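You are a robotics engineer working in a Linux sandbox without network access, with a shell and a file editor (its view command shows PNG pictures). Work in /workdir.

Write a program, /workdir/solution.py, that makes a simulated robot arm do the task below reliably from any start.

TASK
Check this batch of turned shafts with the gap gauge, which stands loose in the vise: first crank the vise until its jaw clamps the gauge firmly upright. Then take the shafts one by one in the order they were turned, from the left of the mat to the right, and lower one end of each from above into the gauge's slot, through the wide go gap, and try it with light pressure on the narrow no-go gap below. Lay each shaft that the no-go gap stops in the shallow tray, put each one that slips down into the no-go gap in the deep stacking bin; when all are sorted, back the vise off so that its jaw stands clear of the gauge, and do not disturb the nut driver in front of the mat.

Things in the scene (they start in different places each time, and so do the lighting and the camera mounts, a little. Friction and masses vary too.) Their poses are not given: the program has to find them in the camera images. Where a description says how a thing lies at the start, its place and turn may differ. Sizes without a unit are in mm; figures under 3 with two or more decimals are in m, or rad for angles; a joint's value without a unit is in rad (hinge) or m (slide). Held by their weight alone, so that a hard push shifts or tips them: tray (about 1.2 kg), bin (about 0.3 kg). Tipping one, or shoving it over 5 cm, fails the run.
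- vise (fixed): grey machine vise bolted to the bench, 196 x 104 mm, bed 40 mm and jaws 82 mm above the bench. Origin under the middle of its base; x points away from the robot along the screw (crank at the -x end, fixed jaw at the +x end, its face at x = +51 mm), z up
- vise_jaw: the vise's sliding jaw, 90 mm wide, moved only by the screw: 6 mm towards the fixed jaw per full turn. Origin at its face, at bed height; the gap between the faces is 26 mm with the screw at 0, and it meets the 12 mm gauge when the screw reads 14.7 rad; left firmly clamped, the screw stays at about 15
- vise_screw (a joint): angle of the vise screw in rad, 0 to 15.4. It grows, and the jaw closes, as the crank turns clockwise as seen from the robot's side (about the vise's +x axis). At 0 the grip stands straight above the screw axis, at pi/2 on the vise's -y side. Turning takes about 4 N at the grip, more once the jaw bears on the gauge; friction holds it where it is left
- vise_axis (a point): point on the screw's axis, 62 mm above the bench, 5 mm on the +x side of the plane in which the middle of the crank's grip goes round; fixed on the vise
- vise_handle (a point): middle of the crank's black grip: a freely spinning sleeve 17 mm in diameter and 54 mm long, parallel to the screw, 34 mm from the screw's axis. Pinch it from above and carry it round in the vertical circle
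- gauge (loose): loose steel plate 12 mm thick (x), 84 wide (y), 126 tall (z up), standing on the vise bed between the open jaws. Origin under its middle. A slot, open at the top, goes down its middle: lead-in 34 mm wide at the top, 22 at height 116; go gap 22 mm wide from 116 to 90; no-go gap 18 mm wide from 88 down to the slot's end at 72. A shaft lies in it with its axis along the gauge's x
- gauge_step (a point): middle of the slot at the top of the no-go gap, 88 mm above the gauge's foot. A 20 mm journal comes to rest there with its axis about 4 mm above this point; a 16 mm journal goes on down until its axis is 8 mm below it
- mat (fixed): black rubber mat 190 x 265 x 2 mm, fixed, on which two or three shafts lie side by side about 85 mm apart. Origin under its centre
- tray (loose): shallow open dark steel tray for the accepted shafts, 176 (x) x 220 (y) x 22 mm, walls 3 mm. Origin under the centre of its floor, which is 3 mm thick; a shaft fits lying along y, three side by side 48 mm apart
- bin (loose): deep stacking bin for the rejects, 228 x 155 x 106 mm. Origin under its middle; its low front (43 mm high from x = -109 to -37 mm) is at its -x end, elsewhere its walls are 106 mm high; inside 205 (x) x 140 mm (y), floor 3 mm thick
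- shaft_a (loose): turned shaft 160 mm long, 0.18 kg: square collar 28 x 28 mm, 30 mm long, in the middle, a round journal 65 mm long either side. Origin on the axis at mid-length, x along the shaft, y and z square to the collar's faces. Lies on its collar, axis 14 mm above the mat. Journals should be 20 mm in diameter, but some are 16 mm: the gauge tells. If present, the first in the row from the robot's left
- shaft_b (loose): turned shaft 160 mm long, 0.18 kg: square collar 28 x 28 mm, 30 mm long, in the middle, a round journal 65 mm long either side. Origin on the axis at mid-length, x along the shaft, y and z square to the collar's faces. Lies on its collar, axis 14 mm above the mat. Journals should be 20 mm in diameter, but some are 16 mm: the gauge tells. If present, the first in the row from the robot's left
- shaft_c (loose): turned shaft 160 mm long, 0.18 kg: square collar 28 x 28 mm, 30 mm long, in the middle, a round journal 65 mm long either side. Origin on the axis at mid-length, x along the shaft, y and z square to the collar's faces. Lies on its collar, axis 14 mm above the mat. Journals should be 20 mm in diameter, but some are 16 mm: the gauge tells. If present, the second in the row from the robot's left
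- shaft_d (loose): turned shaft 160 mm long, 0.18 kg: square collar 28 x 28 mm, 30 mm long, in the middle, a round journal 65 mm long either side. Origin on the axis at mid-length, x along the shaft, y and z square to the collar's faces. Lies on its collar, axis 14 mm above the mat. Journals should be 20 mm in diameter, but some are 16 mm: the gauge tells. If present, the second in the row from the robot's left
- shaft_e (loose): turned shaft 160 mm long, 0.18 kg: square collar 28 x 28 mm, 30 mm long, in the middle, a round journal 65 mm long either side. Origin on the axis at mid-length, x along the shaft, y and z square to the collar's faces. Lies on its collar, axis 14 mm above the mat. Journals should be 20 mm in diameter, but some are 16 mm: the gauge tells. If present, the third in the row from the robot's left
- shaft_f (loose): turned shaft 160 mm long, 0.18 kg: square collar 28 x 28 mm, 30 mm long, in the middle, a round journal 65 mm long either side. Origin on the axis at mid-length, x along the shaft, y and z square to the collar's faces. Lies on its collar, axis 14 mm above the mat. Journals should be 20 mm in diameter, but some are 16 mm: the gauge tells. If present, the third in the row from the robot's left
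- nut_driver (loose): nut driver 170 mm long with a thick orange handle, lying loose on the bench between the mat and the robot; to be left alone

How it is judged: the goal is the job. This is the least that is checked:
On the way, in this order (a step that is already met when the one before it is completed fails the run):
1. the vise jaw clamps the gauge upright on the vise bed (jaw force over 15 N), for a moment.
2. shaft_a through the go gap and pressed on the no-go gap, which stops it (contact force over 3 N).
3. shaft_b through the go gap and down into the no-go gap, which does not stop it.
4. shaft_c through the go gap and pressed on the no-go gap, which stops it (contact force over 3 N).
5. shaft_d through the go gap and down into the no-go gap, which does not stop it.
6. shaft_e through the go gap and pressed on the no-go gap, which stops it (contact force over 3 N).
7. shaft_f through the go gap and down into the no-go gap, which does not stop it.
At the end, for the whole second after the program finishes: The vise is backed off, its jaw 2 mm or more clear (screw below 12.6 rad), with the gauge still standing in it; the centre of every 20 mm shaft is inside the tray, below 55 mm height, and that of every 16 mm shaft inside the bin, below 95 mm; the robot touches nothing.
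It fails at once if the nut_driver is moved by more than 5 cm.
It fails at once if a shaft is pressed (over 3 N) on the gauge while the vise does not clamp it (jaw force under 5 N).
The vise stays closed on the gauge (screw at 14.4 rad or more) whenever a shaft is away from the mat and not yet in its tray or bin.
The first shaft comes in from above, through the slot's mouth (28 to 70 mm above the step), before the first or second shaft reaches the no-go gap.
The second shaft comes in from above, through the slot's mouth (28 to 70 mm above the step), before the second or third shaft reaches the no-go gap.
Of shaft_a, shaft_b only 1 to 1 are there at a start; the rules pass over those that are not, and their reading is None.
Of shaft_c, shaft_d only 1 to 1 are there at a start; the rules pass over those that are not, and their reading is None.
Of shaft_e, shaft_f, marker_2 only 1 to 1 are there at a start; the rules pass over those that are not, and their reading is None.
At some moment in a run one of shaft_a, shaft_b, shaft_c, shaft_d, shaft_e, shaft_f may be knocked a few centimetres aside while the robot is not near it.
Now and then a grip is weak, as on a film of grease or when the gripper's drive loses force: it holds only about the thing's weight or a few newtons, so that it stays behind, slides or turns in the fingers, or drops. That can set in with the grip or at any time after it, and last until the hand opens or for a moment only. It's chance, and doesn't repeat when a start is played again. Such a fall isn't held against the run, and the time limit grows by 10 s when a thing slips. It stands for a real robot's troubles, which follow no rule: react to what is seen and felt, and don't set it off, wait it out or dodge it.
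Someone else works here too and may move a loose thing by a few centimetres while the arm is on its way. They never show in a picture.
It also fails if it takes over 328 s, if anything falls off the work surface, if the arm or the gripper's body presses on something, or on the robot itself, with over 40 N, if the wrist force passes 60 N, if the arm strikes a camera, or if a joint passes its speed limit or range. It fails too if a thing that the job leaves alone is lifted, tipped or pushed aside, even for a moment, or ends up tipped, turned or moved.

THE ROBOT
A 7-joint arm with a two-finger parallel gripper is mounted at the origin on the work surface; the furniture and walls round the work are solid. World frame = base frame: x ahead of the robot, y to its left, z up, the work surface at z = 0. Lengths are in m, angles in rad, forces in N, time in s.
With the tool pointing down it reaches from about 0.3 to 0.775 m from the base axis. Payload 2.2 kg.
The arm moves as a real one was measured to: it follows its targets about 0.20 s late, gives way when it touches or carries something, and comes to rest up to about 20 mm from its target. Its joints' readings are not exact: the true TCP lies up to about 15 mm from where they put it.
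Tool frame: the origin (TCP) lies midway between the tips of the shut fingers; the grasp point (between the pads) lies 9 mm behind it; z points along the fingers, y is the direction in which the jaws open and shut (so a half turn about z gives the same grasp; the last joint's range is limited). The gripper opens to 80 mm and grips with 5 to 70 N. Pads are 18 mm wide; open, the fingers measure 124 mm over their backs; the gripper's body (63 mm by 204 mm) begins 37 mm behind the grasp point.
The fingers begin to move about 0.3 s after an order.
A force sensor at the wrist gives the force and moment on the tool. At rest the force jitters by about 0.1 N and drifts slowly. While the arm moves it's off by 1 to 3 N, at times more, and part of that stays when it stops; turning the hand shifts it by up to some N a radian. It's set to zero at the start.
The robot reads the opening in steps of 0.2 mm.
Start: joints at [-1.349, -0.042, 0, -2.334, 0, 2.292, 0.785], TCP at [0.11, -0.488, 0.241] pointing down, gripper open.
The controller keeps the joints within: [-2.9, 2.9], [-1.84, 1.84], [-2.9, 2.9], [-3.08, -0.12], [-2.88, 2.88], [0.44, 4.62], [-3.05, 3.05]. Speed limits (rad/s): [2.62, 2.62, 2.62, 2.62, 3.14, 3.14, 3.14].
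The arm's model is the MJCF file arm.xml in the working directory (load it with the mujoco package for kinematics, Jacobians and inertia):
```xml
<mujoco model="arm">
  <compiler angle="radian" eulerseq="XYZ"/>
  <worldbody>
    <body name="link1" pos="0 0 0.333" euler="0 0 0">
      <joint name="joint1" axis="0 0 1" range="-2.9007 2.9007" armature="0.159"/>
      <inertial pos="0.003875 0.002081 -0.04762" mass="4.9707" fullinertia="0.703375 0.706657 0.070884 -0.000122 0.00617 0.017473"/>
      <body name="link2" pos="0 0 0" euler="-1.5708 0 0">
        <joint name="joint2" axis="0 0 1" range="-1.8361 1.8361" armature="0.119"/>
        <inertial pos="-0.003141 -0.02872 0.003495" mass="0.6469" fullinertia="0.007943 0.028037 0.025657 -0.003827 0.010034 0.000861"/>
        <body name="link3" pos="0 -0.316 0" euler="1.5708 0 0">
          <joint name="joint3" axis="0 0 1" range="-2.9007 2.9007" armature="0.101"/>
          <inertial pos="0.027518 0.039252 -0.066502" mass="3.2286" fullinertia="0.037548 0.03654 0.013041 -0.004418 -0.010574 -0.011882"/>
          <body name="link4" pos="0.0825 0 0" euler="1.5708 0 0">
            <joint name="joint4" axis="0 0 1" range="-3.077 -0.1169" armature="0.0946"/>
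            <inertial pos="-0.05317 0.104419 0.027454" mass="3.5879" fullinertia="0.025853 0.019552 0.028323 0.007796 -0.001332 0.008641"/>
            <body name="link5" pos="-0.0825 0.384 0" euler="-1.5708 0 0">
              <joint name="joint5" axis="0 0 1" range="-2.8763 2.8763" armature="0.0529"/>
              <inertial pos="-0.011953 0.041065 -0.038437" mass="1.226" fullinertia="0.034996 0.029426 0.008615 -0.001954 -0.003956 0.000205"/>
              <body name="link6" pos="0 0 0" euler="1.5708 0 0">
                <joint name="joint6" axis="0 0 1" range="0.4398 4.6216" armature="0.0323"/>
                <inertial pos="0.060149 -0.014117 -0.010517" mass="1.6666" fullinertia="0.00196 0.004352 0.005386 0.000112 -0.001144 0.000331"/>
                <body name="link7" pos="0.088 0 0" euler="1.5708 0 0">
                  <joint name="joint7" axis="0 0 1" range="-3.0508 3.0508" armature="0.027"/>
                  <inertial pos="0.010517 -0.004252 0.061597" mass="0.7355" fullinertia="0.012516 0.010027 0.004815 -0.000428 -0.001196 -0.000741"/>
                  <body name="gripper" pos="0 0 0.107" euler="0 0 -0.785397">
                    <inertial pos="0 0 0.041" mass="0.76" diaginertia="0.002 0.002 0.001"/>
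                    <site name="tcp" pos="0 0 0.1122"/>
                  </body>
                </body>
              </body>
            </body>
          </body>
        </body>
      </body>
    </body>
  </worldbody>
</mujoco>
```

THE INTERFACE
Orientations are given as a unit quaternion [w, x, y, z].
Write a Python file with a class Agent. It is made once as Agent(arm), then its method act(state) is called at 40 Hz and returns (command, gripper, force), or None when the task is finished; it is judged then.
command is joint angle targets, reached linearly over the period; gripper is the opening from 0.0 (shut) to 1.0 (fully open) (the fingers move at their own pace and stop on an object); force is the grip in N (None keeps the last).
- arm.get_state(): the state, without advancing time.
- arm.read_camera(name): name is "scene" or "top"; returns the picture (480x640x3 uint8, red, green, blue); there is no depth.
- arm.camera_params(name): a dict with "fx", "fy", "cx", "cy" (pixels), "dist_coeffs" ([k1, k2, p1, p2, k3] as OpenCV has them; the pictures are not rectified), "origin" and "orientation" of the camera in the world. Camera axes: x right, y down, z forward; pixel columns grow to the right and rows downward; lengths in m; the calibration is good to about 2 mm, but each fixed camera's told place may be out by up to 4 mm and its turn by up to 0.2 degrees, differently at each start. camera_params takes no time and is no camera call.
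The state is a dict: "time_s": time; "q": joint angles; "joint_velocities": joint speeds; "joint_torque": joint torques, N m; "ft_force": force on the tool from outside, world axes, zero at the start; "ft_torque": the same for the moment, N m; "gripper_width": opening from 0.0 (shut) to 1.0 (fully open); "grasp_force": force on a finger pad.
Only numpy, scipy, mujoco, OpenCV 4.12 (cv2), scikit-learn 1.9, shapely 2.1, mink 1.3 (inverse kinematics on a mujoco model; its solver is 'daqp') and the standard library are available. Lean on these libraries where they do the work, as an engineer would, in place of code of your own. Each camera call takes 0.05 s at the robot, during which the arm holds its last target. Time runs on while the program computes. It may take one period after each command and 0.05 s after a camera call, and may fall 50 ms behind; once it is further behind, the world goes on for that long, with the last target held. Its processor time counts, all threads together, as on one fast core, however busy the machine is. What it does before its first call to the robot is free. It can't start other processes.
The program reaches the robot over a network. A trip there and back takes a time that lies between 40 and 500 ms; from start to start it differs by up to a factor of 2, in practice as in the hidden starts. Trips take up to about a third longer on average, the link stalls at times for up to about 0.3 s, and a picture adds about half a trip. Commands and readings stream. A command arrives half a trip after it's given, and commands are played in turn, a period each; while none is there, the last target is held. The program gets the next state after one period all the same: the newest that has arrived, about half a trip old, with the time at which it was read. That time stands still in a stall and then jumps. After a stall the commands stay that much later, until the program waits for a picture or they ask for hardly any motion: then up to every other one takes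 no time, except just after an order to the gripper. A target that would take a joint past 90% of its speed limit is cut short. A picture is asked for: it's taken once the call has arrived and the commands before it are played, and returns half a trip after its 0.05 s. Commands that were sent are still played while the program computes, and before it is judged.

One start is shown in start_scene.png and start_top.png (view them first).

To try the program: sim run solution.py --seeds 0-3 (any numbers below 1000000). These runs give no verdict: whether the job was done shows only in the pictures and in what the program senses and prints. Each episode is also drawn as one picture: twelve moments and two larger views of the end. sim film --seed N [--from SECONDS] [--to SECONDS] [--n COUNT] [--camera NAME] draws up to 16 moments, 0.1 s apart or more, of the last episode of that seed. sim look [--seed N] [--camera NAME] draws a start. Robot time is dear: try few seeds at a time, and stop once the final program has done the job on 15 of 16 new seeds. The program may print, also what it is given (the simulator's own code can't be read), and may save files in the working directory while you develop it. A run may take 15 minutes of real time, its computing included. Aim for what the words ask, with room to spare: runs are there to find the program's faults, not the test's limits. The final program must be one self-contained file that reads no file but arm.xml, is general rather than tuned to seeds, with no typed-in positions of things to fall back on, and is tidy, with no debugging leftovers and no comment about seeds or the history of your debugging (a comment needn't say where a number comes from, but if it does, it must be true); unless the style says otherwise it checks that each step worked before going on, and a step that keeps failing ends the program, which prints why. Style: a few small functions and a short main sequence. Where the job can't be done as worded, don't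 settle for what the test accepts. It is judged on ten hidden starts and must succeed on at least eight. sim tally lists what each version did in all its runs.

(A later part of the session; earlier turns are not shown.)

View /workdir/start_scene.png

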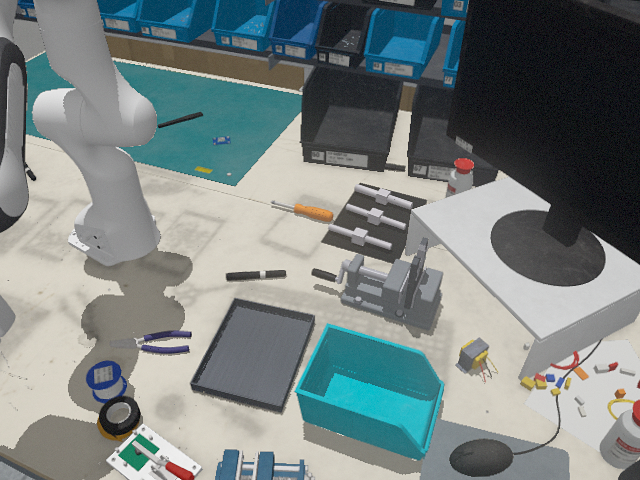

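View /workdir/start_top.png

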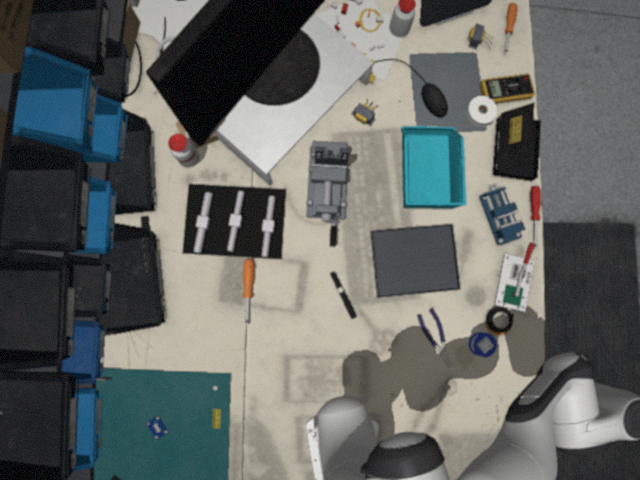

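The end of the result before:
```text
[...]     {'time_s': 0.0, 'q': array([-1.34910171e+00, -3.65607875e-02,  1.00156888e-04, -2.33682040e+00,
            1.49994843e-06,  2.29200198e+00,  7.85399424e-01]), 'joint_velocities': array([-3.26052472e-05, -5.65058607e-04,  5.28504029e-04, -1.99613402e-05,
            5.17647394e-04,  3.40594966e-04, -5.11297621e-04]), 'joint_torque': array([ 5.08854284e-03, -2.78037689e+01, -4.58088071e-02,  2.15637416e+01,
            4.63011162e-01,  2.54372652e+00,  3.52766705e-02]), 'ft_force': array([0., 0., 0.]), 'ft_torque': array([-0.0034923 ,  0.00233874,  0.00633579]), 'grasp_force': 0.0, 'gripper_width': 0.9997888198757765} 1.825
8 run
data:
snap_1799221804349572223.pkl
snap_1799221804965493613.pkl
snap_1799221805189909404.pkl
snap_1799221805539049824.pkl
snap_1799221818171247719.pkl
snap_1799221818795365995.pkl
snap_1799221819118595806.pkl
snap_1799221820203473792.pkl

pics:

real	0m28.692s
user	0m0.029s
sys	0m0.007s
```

```bash
cd /workdir; cat > dev/v.py <<'E'
import numpy as np, pickle, glob, cv2
from scipy.spatial.transform import Rotation as Ro
def load(i):
    return pickle.load(open(sorted(glob.glob('/workdir/data/snap*'))[i],'rb'))
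def proj(p,P):
    R=Ro.from_quat(p['orientation'],scalar_first=True).as_matrix()
    c=(np.asarray(P,float)-p['origin'])@R
    x=c[...,:2]/c[...,2:]
    x=x*(1+p['dist_coeffs'][0]*(x**2).sum(-1,keepdims=True))
    return x*[p['fx'],p['fy']]+[p['cx'],p['cy']]
def ortho(img,p,z,x0=0.15,x1=0.8,y0=-0.45,y1=0.5,res=0.001):
    xs=np.arange(x1,x0,-res); ys=np.arange(y1,y0,-res)
    X,Y=np.meshgrid(xs,ys,indexing='ij')
    uv=proj(p,np.stack([X,Y,X*0+z],-1)).astype(np.float32)
    return cv2.remap(img,uv[...,0],uv[...,1],cv2.INTER_CUBIC)
def save(n,im): cv2.imwrite('/workdir/pics/'+n+'.png',np.clip(im,0,255).astype(np.uint8)[...,::-1])
E
cd dev; python -c "
from v import *
T=[];S=[]
for i in range(8):
    d=load(i)
    T.append(ortho(np.mean(d['top'],0).astype(np.float32),d['top_p'],0,res=0.0015))
    S.append(np.mean(d['scene'],0))
save('t',np.vstack([np.hstack(T[:3]),np.hstack(T[3:6]),np.hstack(T[6:]+[T[0]*0])]))
save('s',np.vstack([np.hstack(S[:3]),np.hstack(S[3:6]),np.hstack(S[6:]+[S[0]*0])]))
"
```

View /workdir/pics/t.png

View /workdir/pics/s.png

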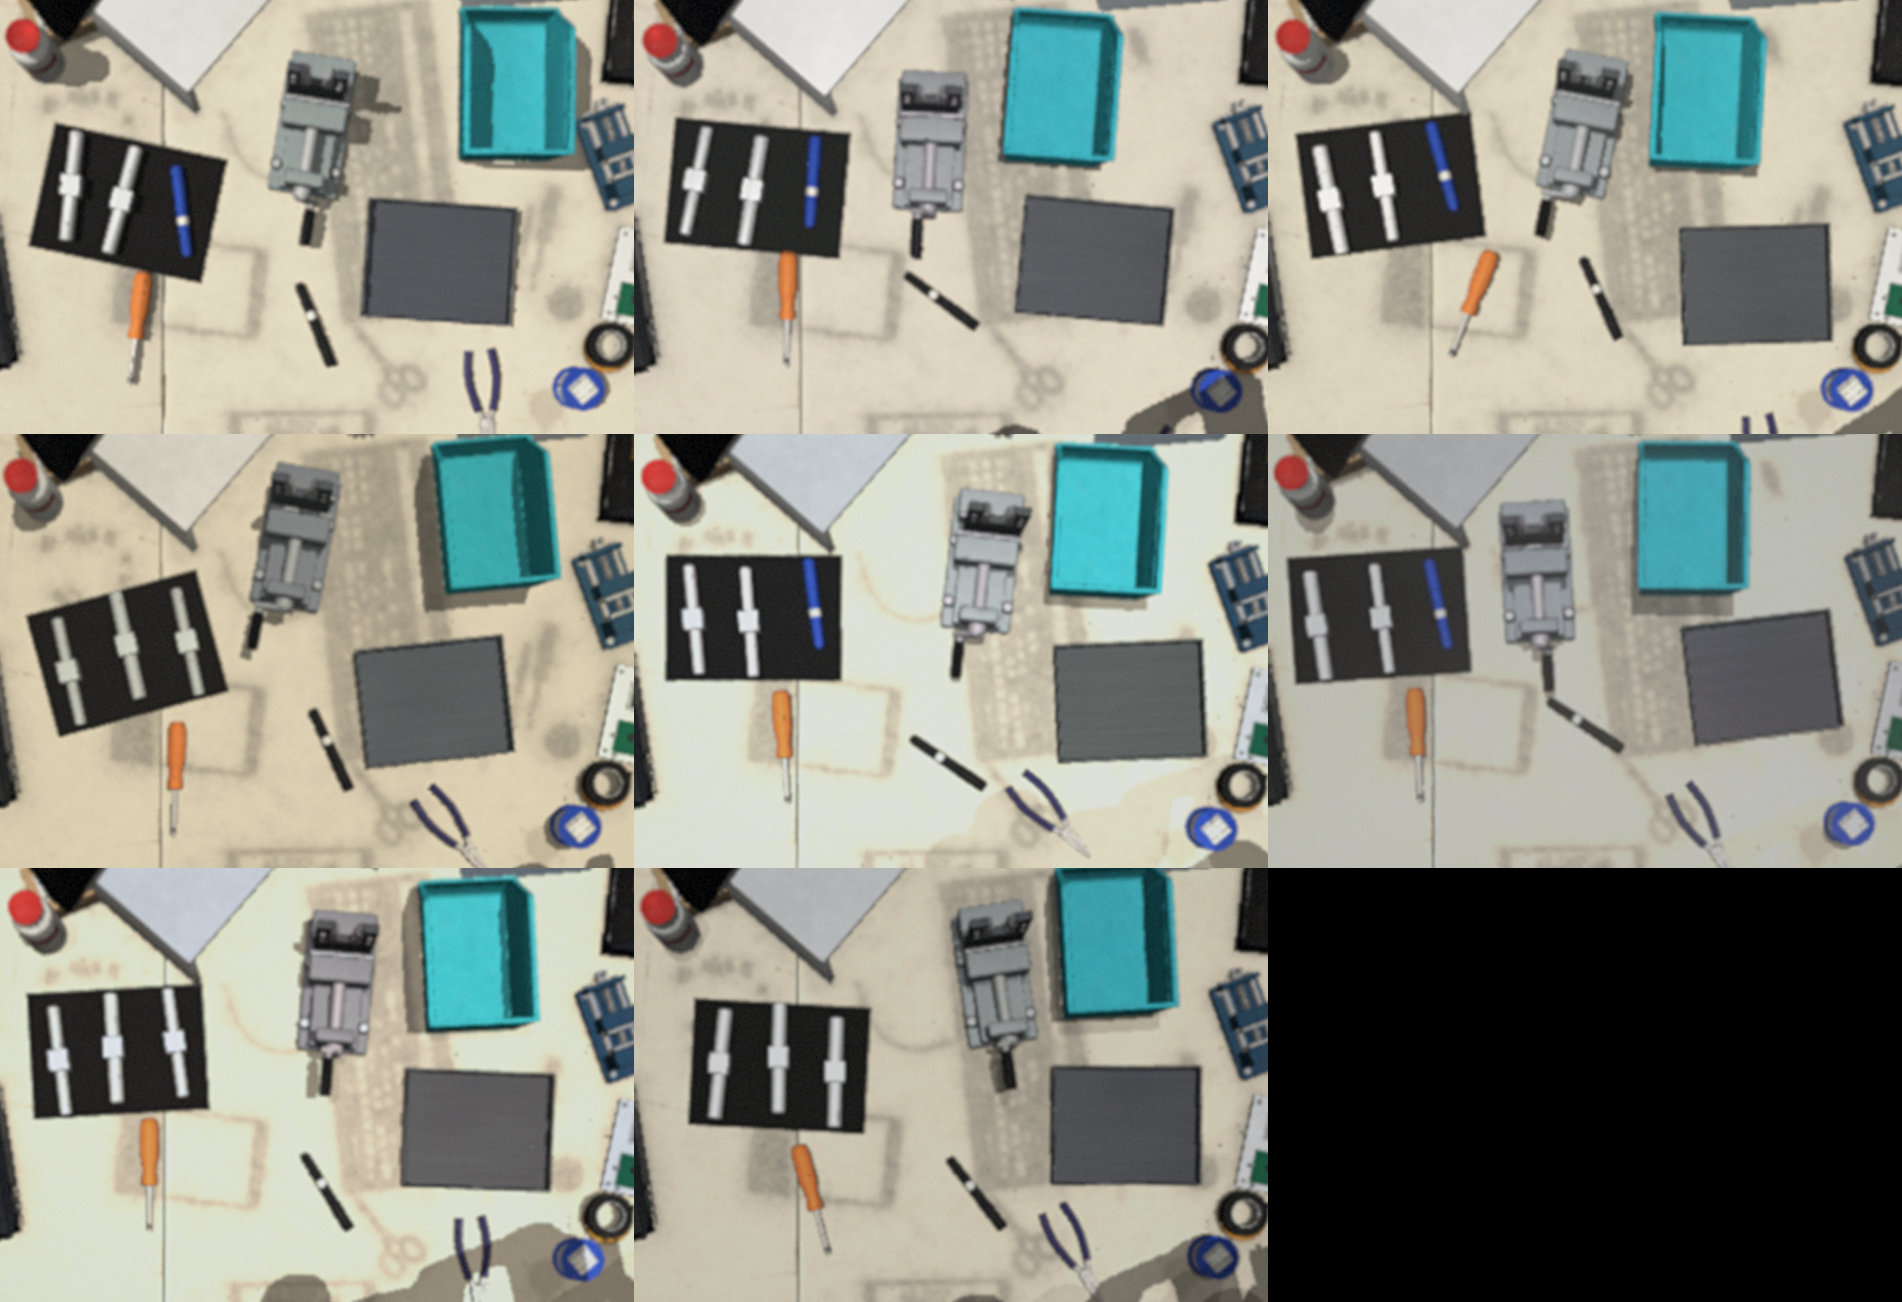

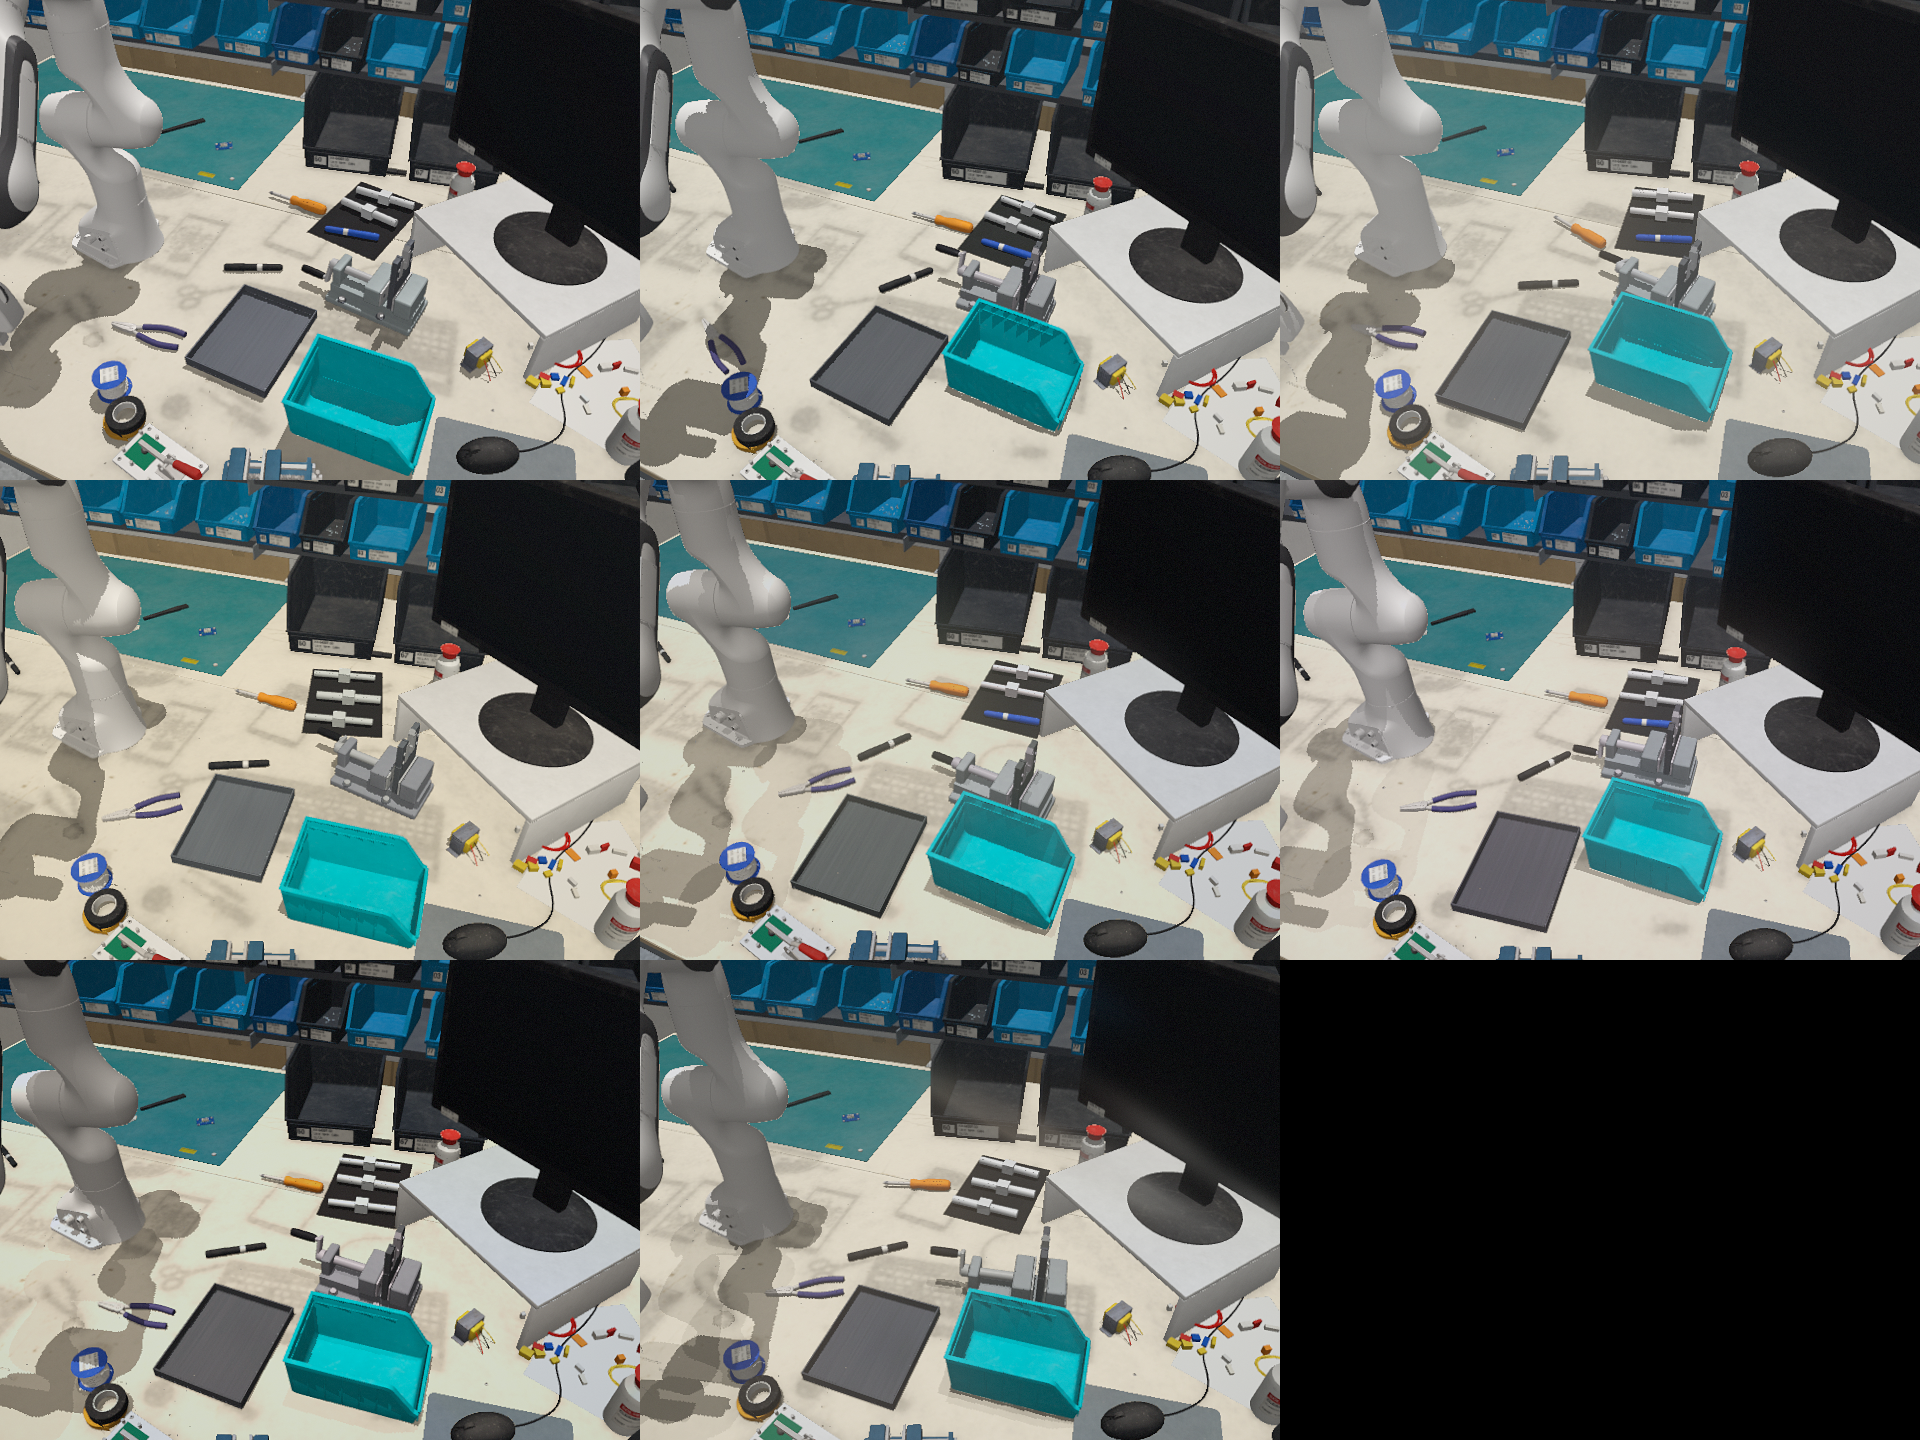

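```bash
cd /workdir/dev; python -c "
from v import *
T=[];S=[]
for i in range(8):
    d=load(i)
    T.append(ortho(np.mean(d['top'],0).astype(np.float32),d['top_p'],0.06,0.36,0.75,-0.08,0.14,res=0.0005))
    u,v=proj(d['scene_p'],[0.56,0.03,0.06]).astype(int)
    S.append(cv2.resize(np.mean(d['scene'],0)[v-60:v+60,u-80:u+80],None,fx=4,fy=4,interpolation=cv2.INTER_CUBIC))
save('t',np.vstack([np.hstack(T[:4]),np.hstack(T[4:])]))
save('s',np.vstack([np.hstack(S[:3]),np.hstack(S[3:6]),np.hstack(S[6:]+[S[0]*0])]))
print(np.std(d['top'],0).mean(),np.std(d['scene'],0).mean())
"
```

View /workdir/pics/t.png

View /workdir/pics/s.png

```text
2.49461894425984 2.0352747732150718
```

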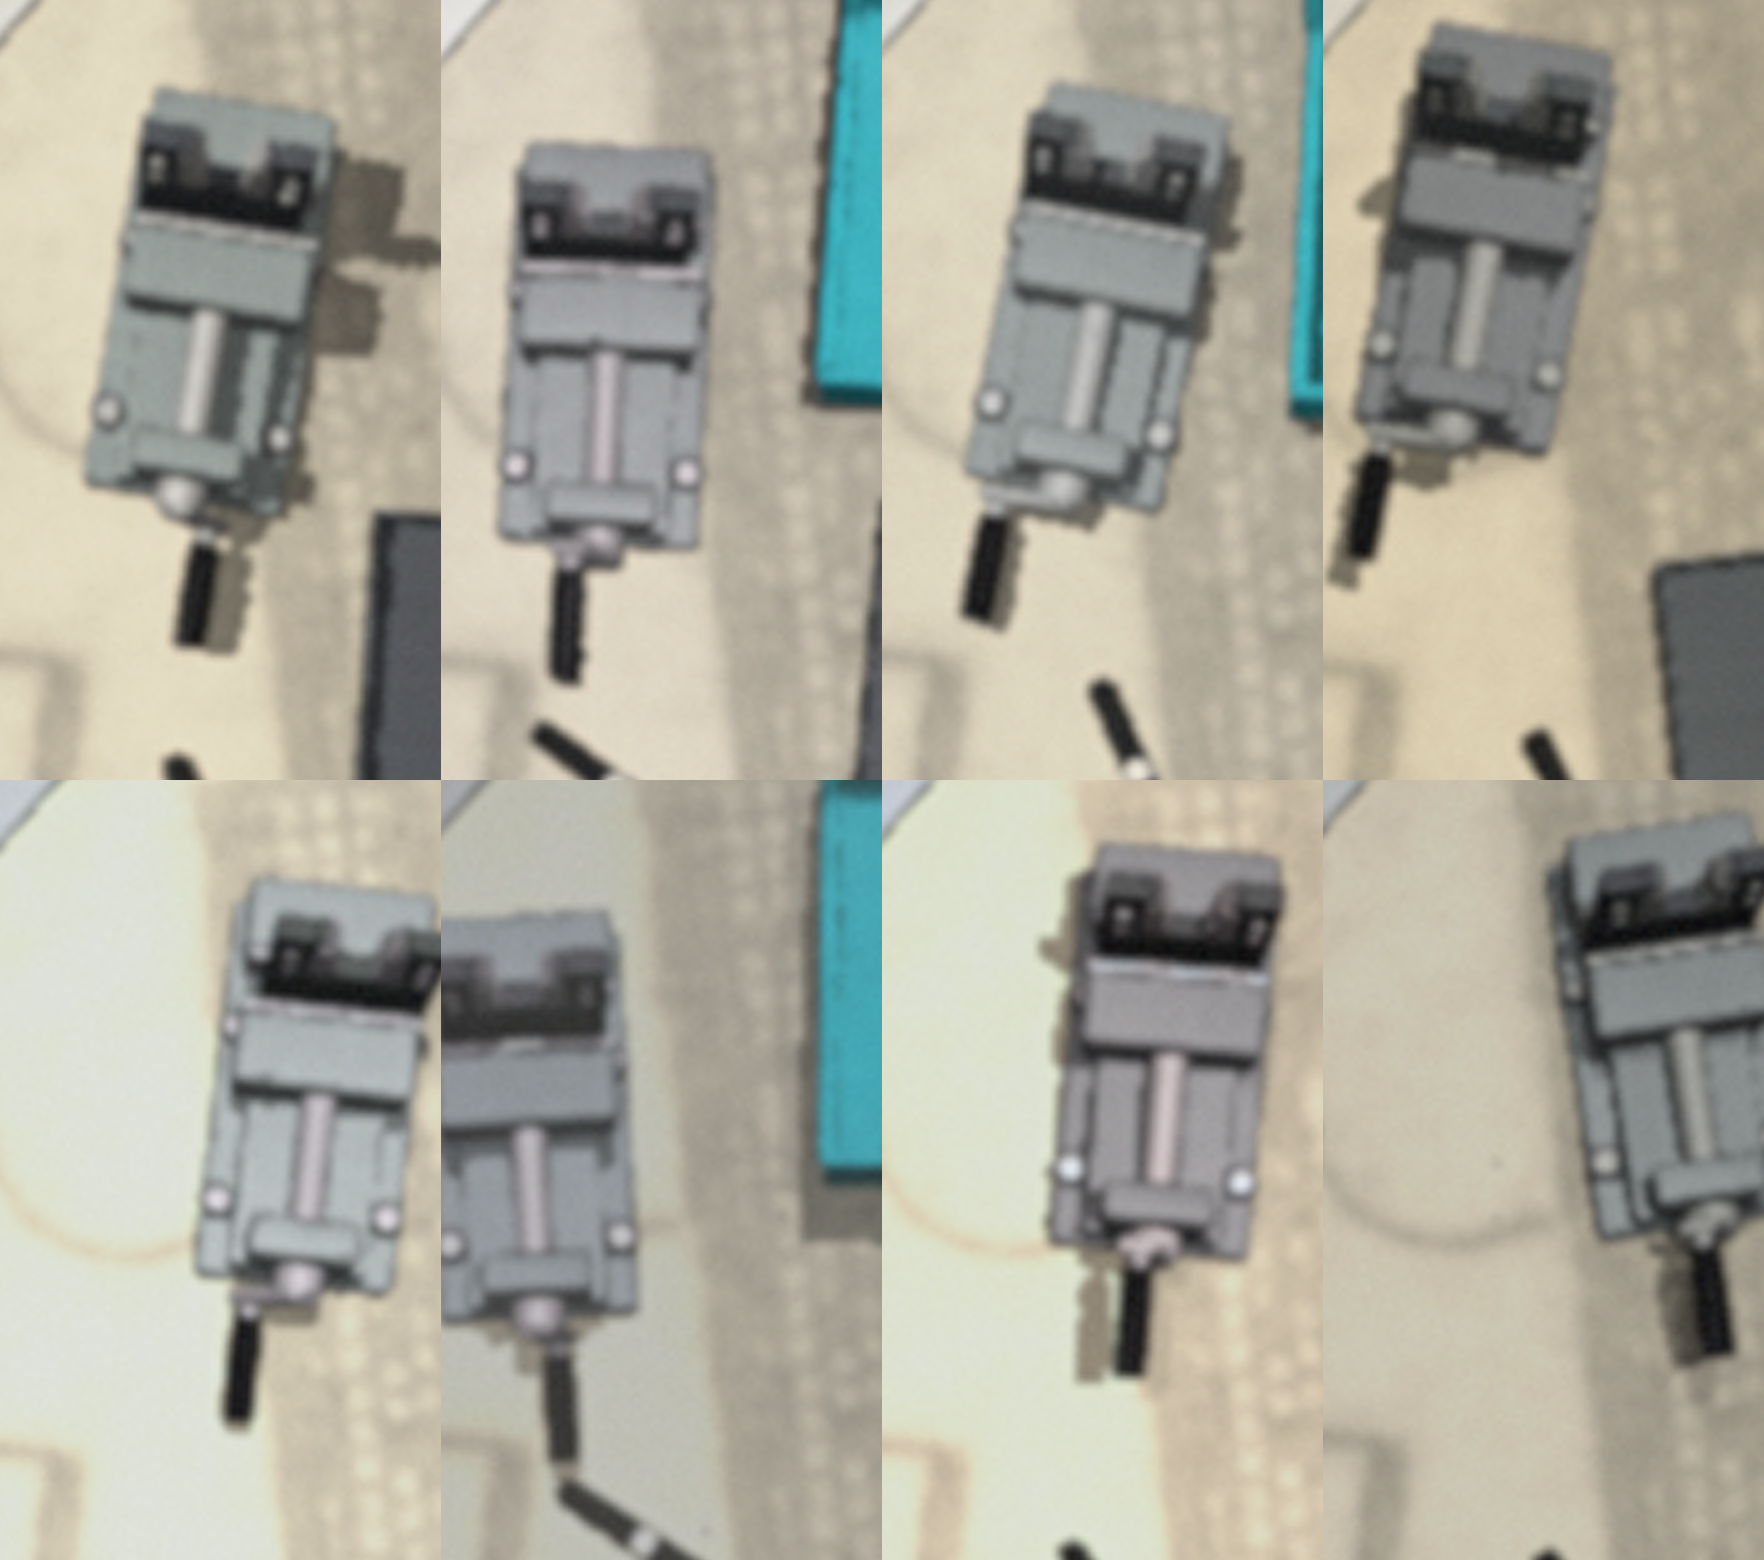

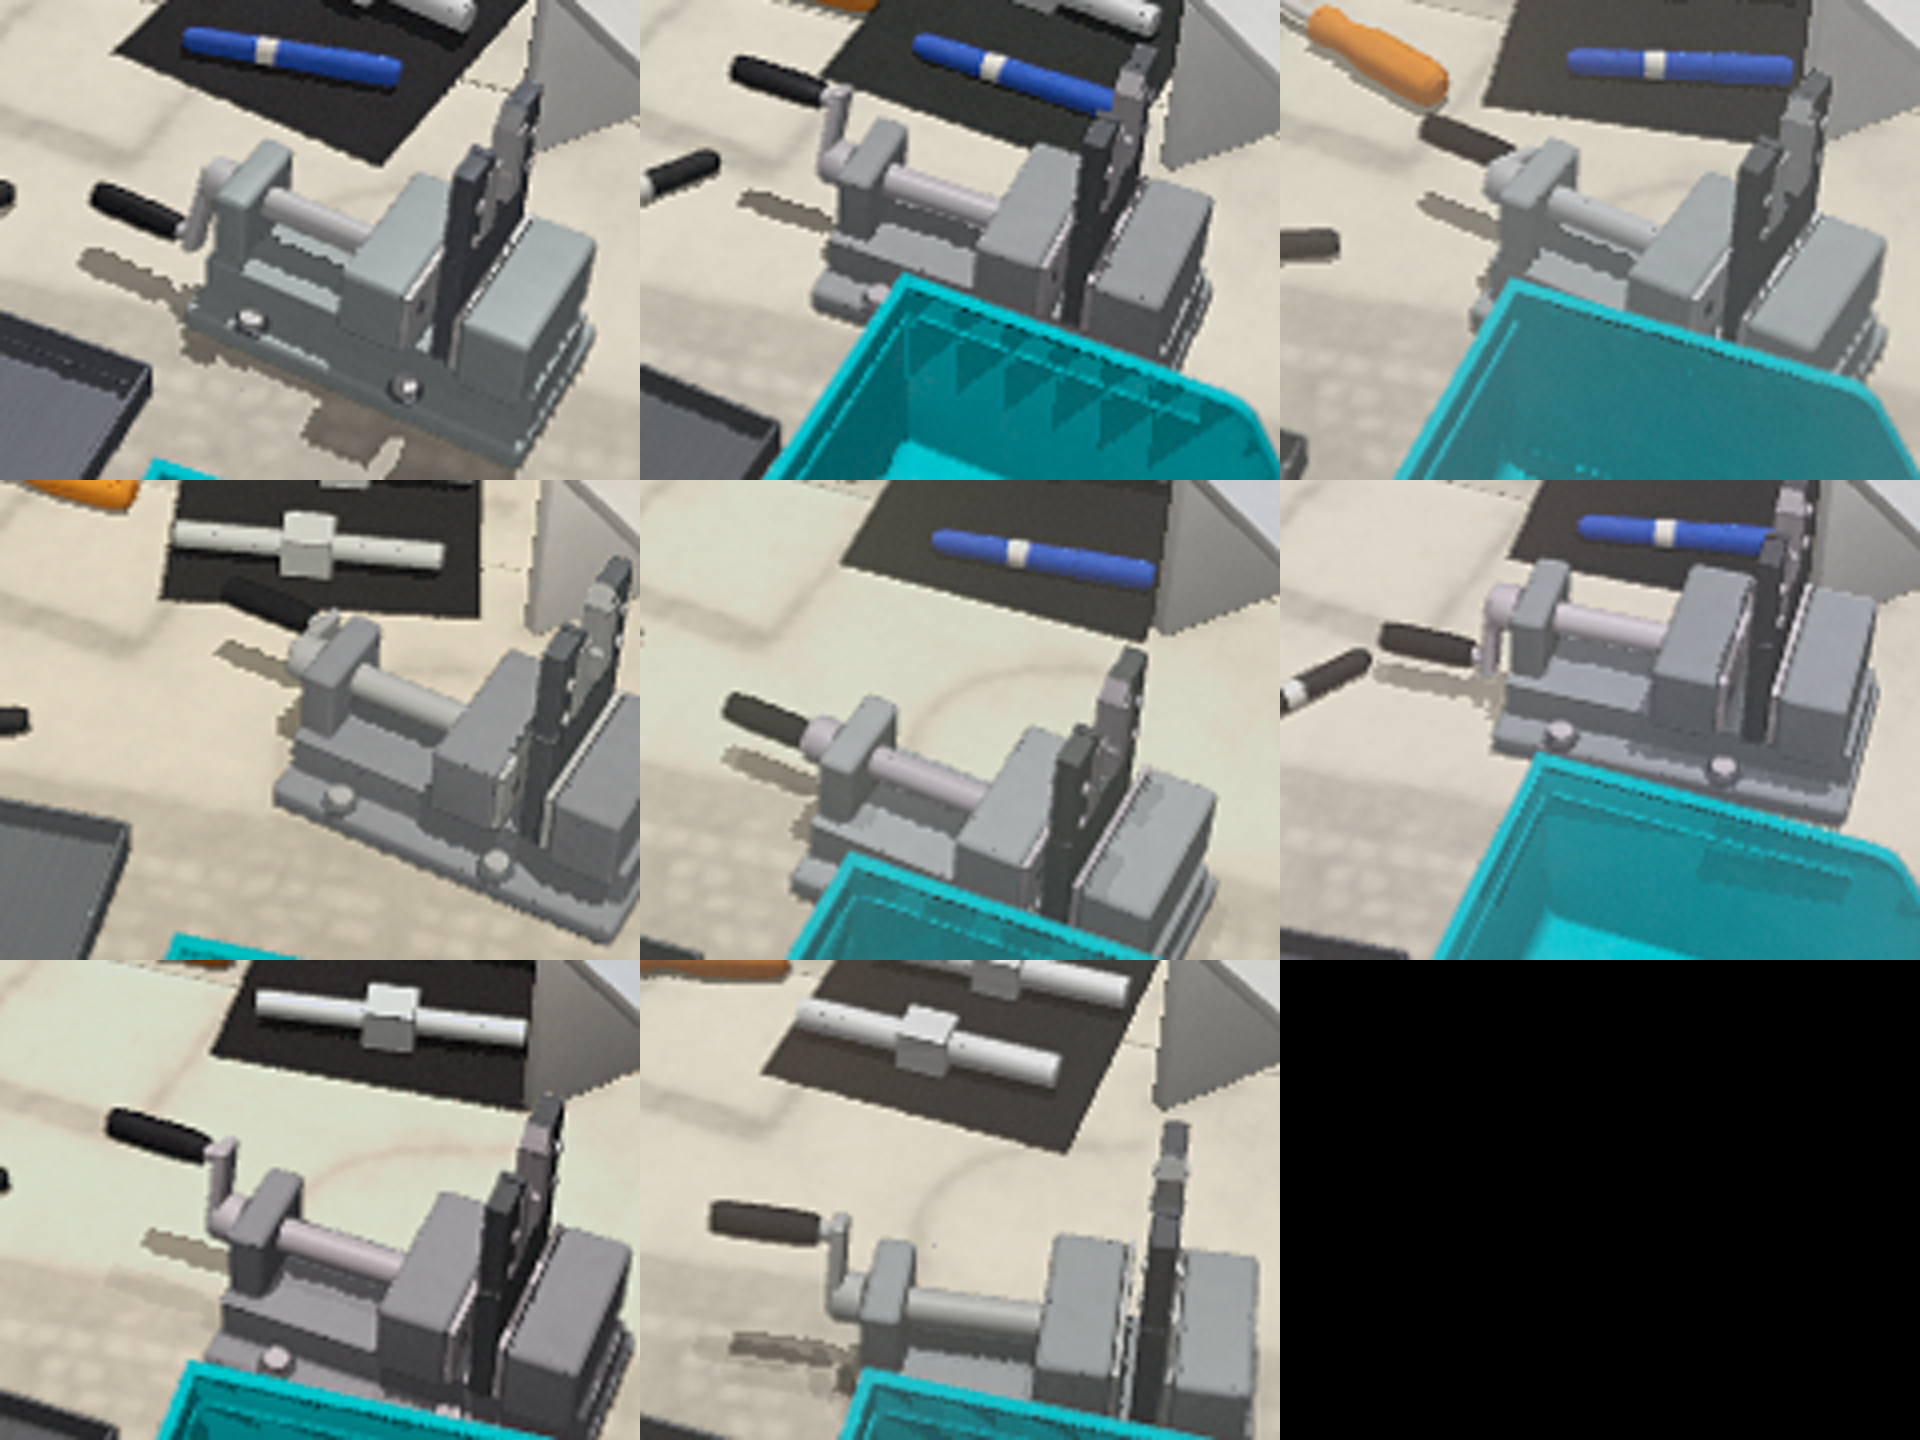

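```bash
cd /workdir; cat > dev/ident.py <<'E'
import numpy as np, pickle, time, mujoco, mink
from scipy.spatial.transform import Rotation as Ro
M=mujoco.MjModel.from_xml_path('arm.xml')
def down(yaw): return Ro.from_euler('z',yaw).as_matrix()@np.diag([1.,-1,-1])
class Agent:
    def __init__(s, arm):
        s.arm=arm; s.cfg=mink.Configuration(M); s.d=mujoco.MjData(M)
        s.task=mink.FrameTask('tcp','site',1,0.5); s.post=mink.PostureTask(M,0.003); s.post.set_target(np.array([0,0,0,-2.2,0,2.3,0.785]))
        s.g=s.main(); s.log=[]; s.pics=[]; s.grip=1.;s.tag=''
    def fk(s,q):
        s.d.qpos[:]=q; mujoco.mj_kinematics(M,s.d); return s.d.site_xpos[0].copy(), s.d.site_xmat[0].reshape(3,3).copy()
    def act(s, st):
        s.st=st
        try: q=next(s.g)
        except StopIteration:
            pickle.dump((s.log,s.pics,{c:s.arm.camera_params(c) for c in ('top','scene')}),open('/workdir/data/id_%d.pkl'%time.time_ns(),'wb')); return None
        s.log.append(dict(st,cmd=q,tag=s.tag,p=s.p.copy()))
        return q,s.grip,40.
    def ik(s):
        s.task.set_target(mink.SE3.from_rotation_and_translation(mink.SO3.from_matrix(down(s.yaw)),s.p))
        for i in range(2): s.cfg.integrate_inplace(mink.solve_ik(s.cfg,[s.task,s.post],1.,'daqp',damping=1e-3),1.)
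        return s.cfg.q.copy()
    def move(s,p,yaw,T):
        p0,y0=s.p.copy(),s.yaw; n=int(T*40)
        for i in range(1,n+1):
            u=i/n; u=u**3*(10-15*u+6*u*u); s.p=p0+u*(np.array(p)-p0); s.yaw=y0+u*(yaw-y0); yield s.ik()
    def wait(s,T):
        for i in range(int(T*40)): yield s.ik()
    def snap(s):
        s.pics.append((s.st['q'].copy(),s.st['gripper_width'],s.arm.read_camera('top'),s.arm.read_camera('scene')))
    def main(s):
        s.cfg.update(s.st['q']); s.p,R=s.fk(s.st['q']); s.yaw=np.arctan2(R[1,0],R[0,0])
        s.snap(); s.tag='go'
        yield from s.move([.38,-.25,.25],-.5,2); yield from s.wait(.5)
        for p,y in (([.42,0.03,.2],0),([.52,.3,.12],0),([.55,0.03,.25],0),([.35,-.1,.15],1.2),([.35,.1,.15],0)):
            yield from s.move(p,y,2); yield from s.wait(1); s.snap()
        s.grip=0
        s.tag='circ'
        c=s.p.copy()
        for i in range(400):
            a=i/200*2*np.pi; s.p=c+[0,-.034*np.sin(a),.034*(np.cos(a)-1)]; yield s.ik()
        s.tag='lines'
        for k in range(3):
            for sg in (1,-1):
                for i in range(80):
                    s.p[k]+=sg*.0005; yield s.ik()
        s.tag='touch'
        yield from s.move([.33,.14,.04],0,1.5); yield from s.wait(1)
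        f0=s.st['ft_force'].copy()
        while s.st['ft_force'][2]-f0[2]<12 and s.p[2]>-.05:
            s.p[2]-=.0003; yield s.ik()
        yield from s.wait(1); s.snap()
        yield from s.move([.33,.14,.1],0,2)
E
time sim run dev/ident.py --seeds 0-1; ls data pics
```

```text
seed 0: ran (55.23 s, 0.06 s of it while the program computed)
  peaks (forces smoothed over 0.04 s; joint_speed as a share of its limit): {'wrist_N': 11.74, 'joint_speed': 0.47}; upsets: ['shaft_a knocked at 46.3 s']
seed 1: ran (55.03 s, 0.06 s of it while the program computed)
  peaks (forces smoothed over 0.04 s; joint_speed as a share of its limit): {'wrist_N': 10.29, 'joint_speed': 0.47}; upsets: ['shaft_c knocked at 38.8 s']
seed 0 drawn, picture: /workdir/pics/film_10_0.png
seed 1 drawn, picture: /workdir/pics/film_10_1.png
2 run
data:
id_1799221947526504141.pkl
id_1799221952154575201.pkl
snap_1799221804349572223.pkl
snap_1799221804965493613.pkl
snap_1799221805189909404.pkl
snap_1799221805539049824.pkl
snap_1799221818171247719.pkl
snap_1799221818795365995.pkl
snap_1799221819118595806.pkl
snap_1799221820203473792.pkl

pics:
film_10_0.png
film_10_1.png
s.png
t.png

real	1m0.511s
user	0m0.019s
sys	0m0.015s
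```

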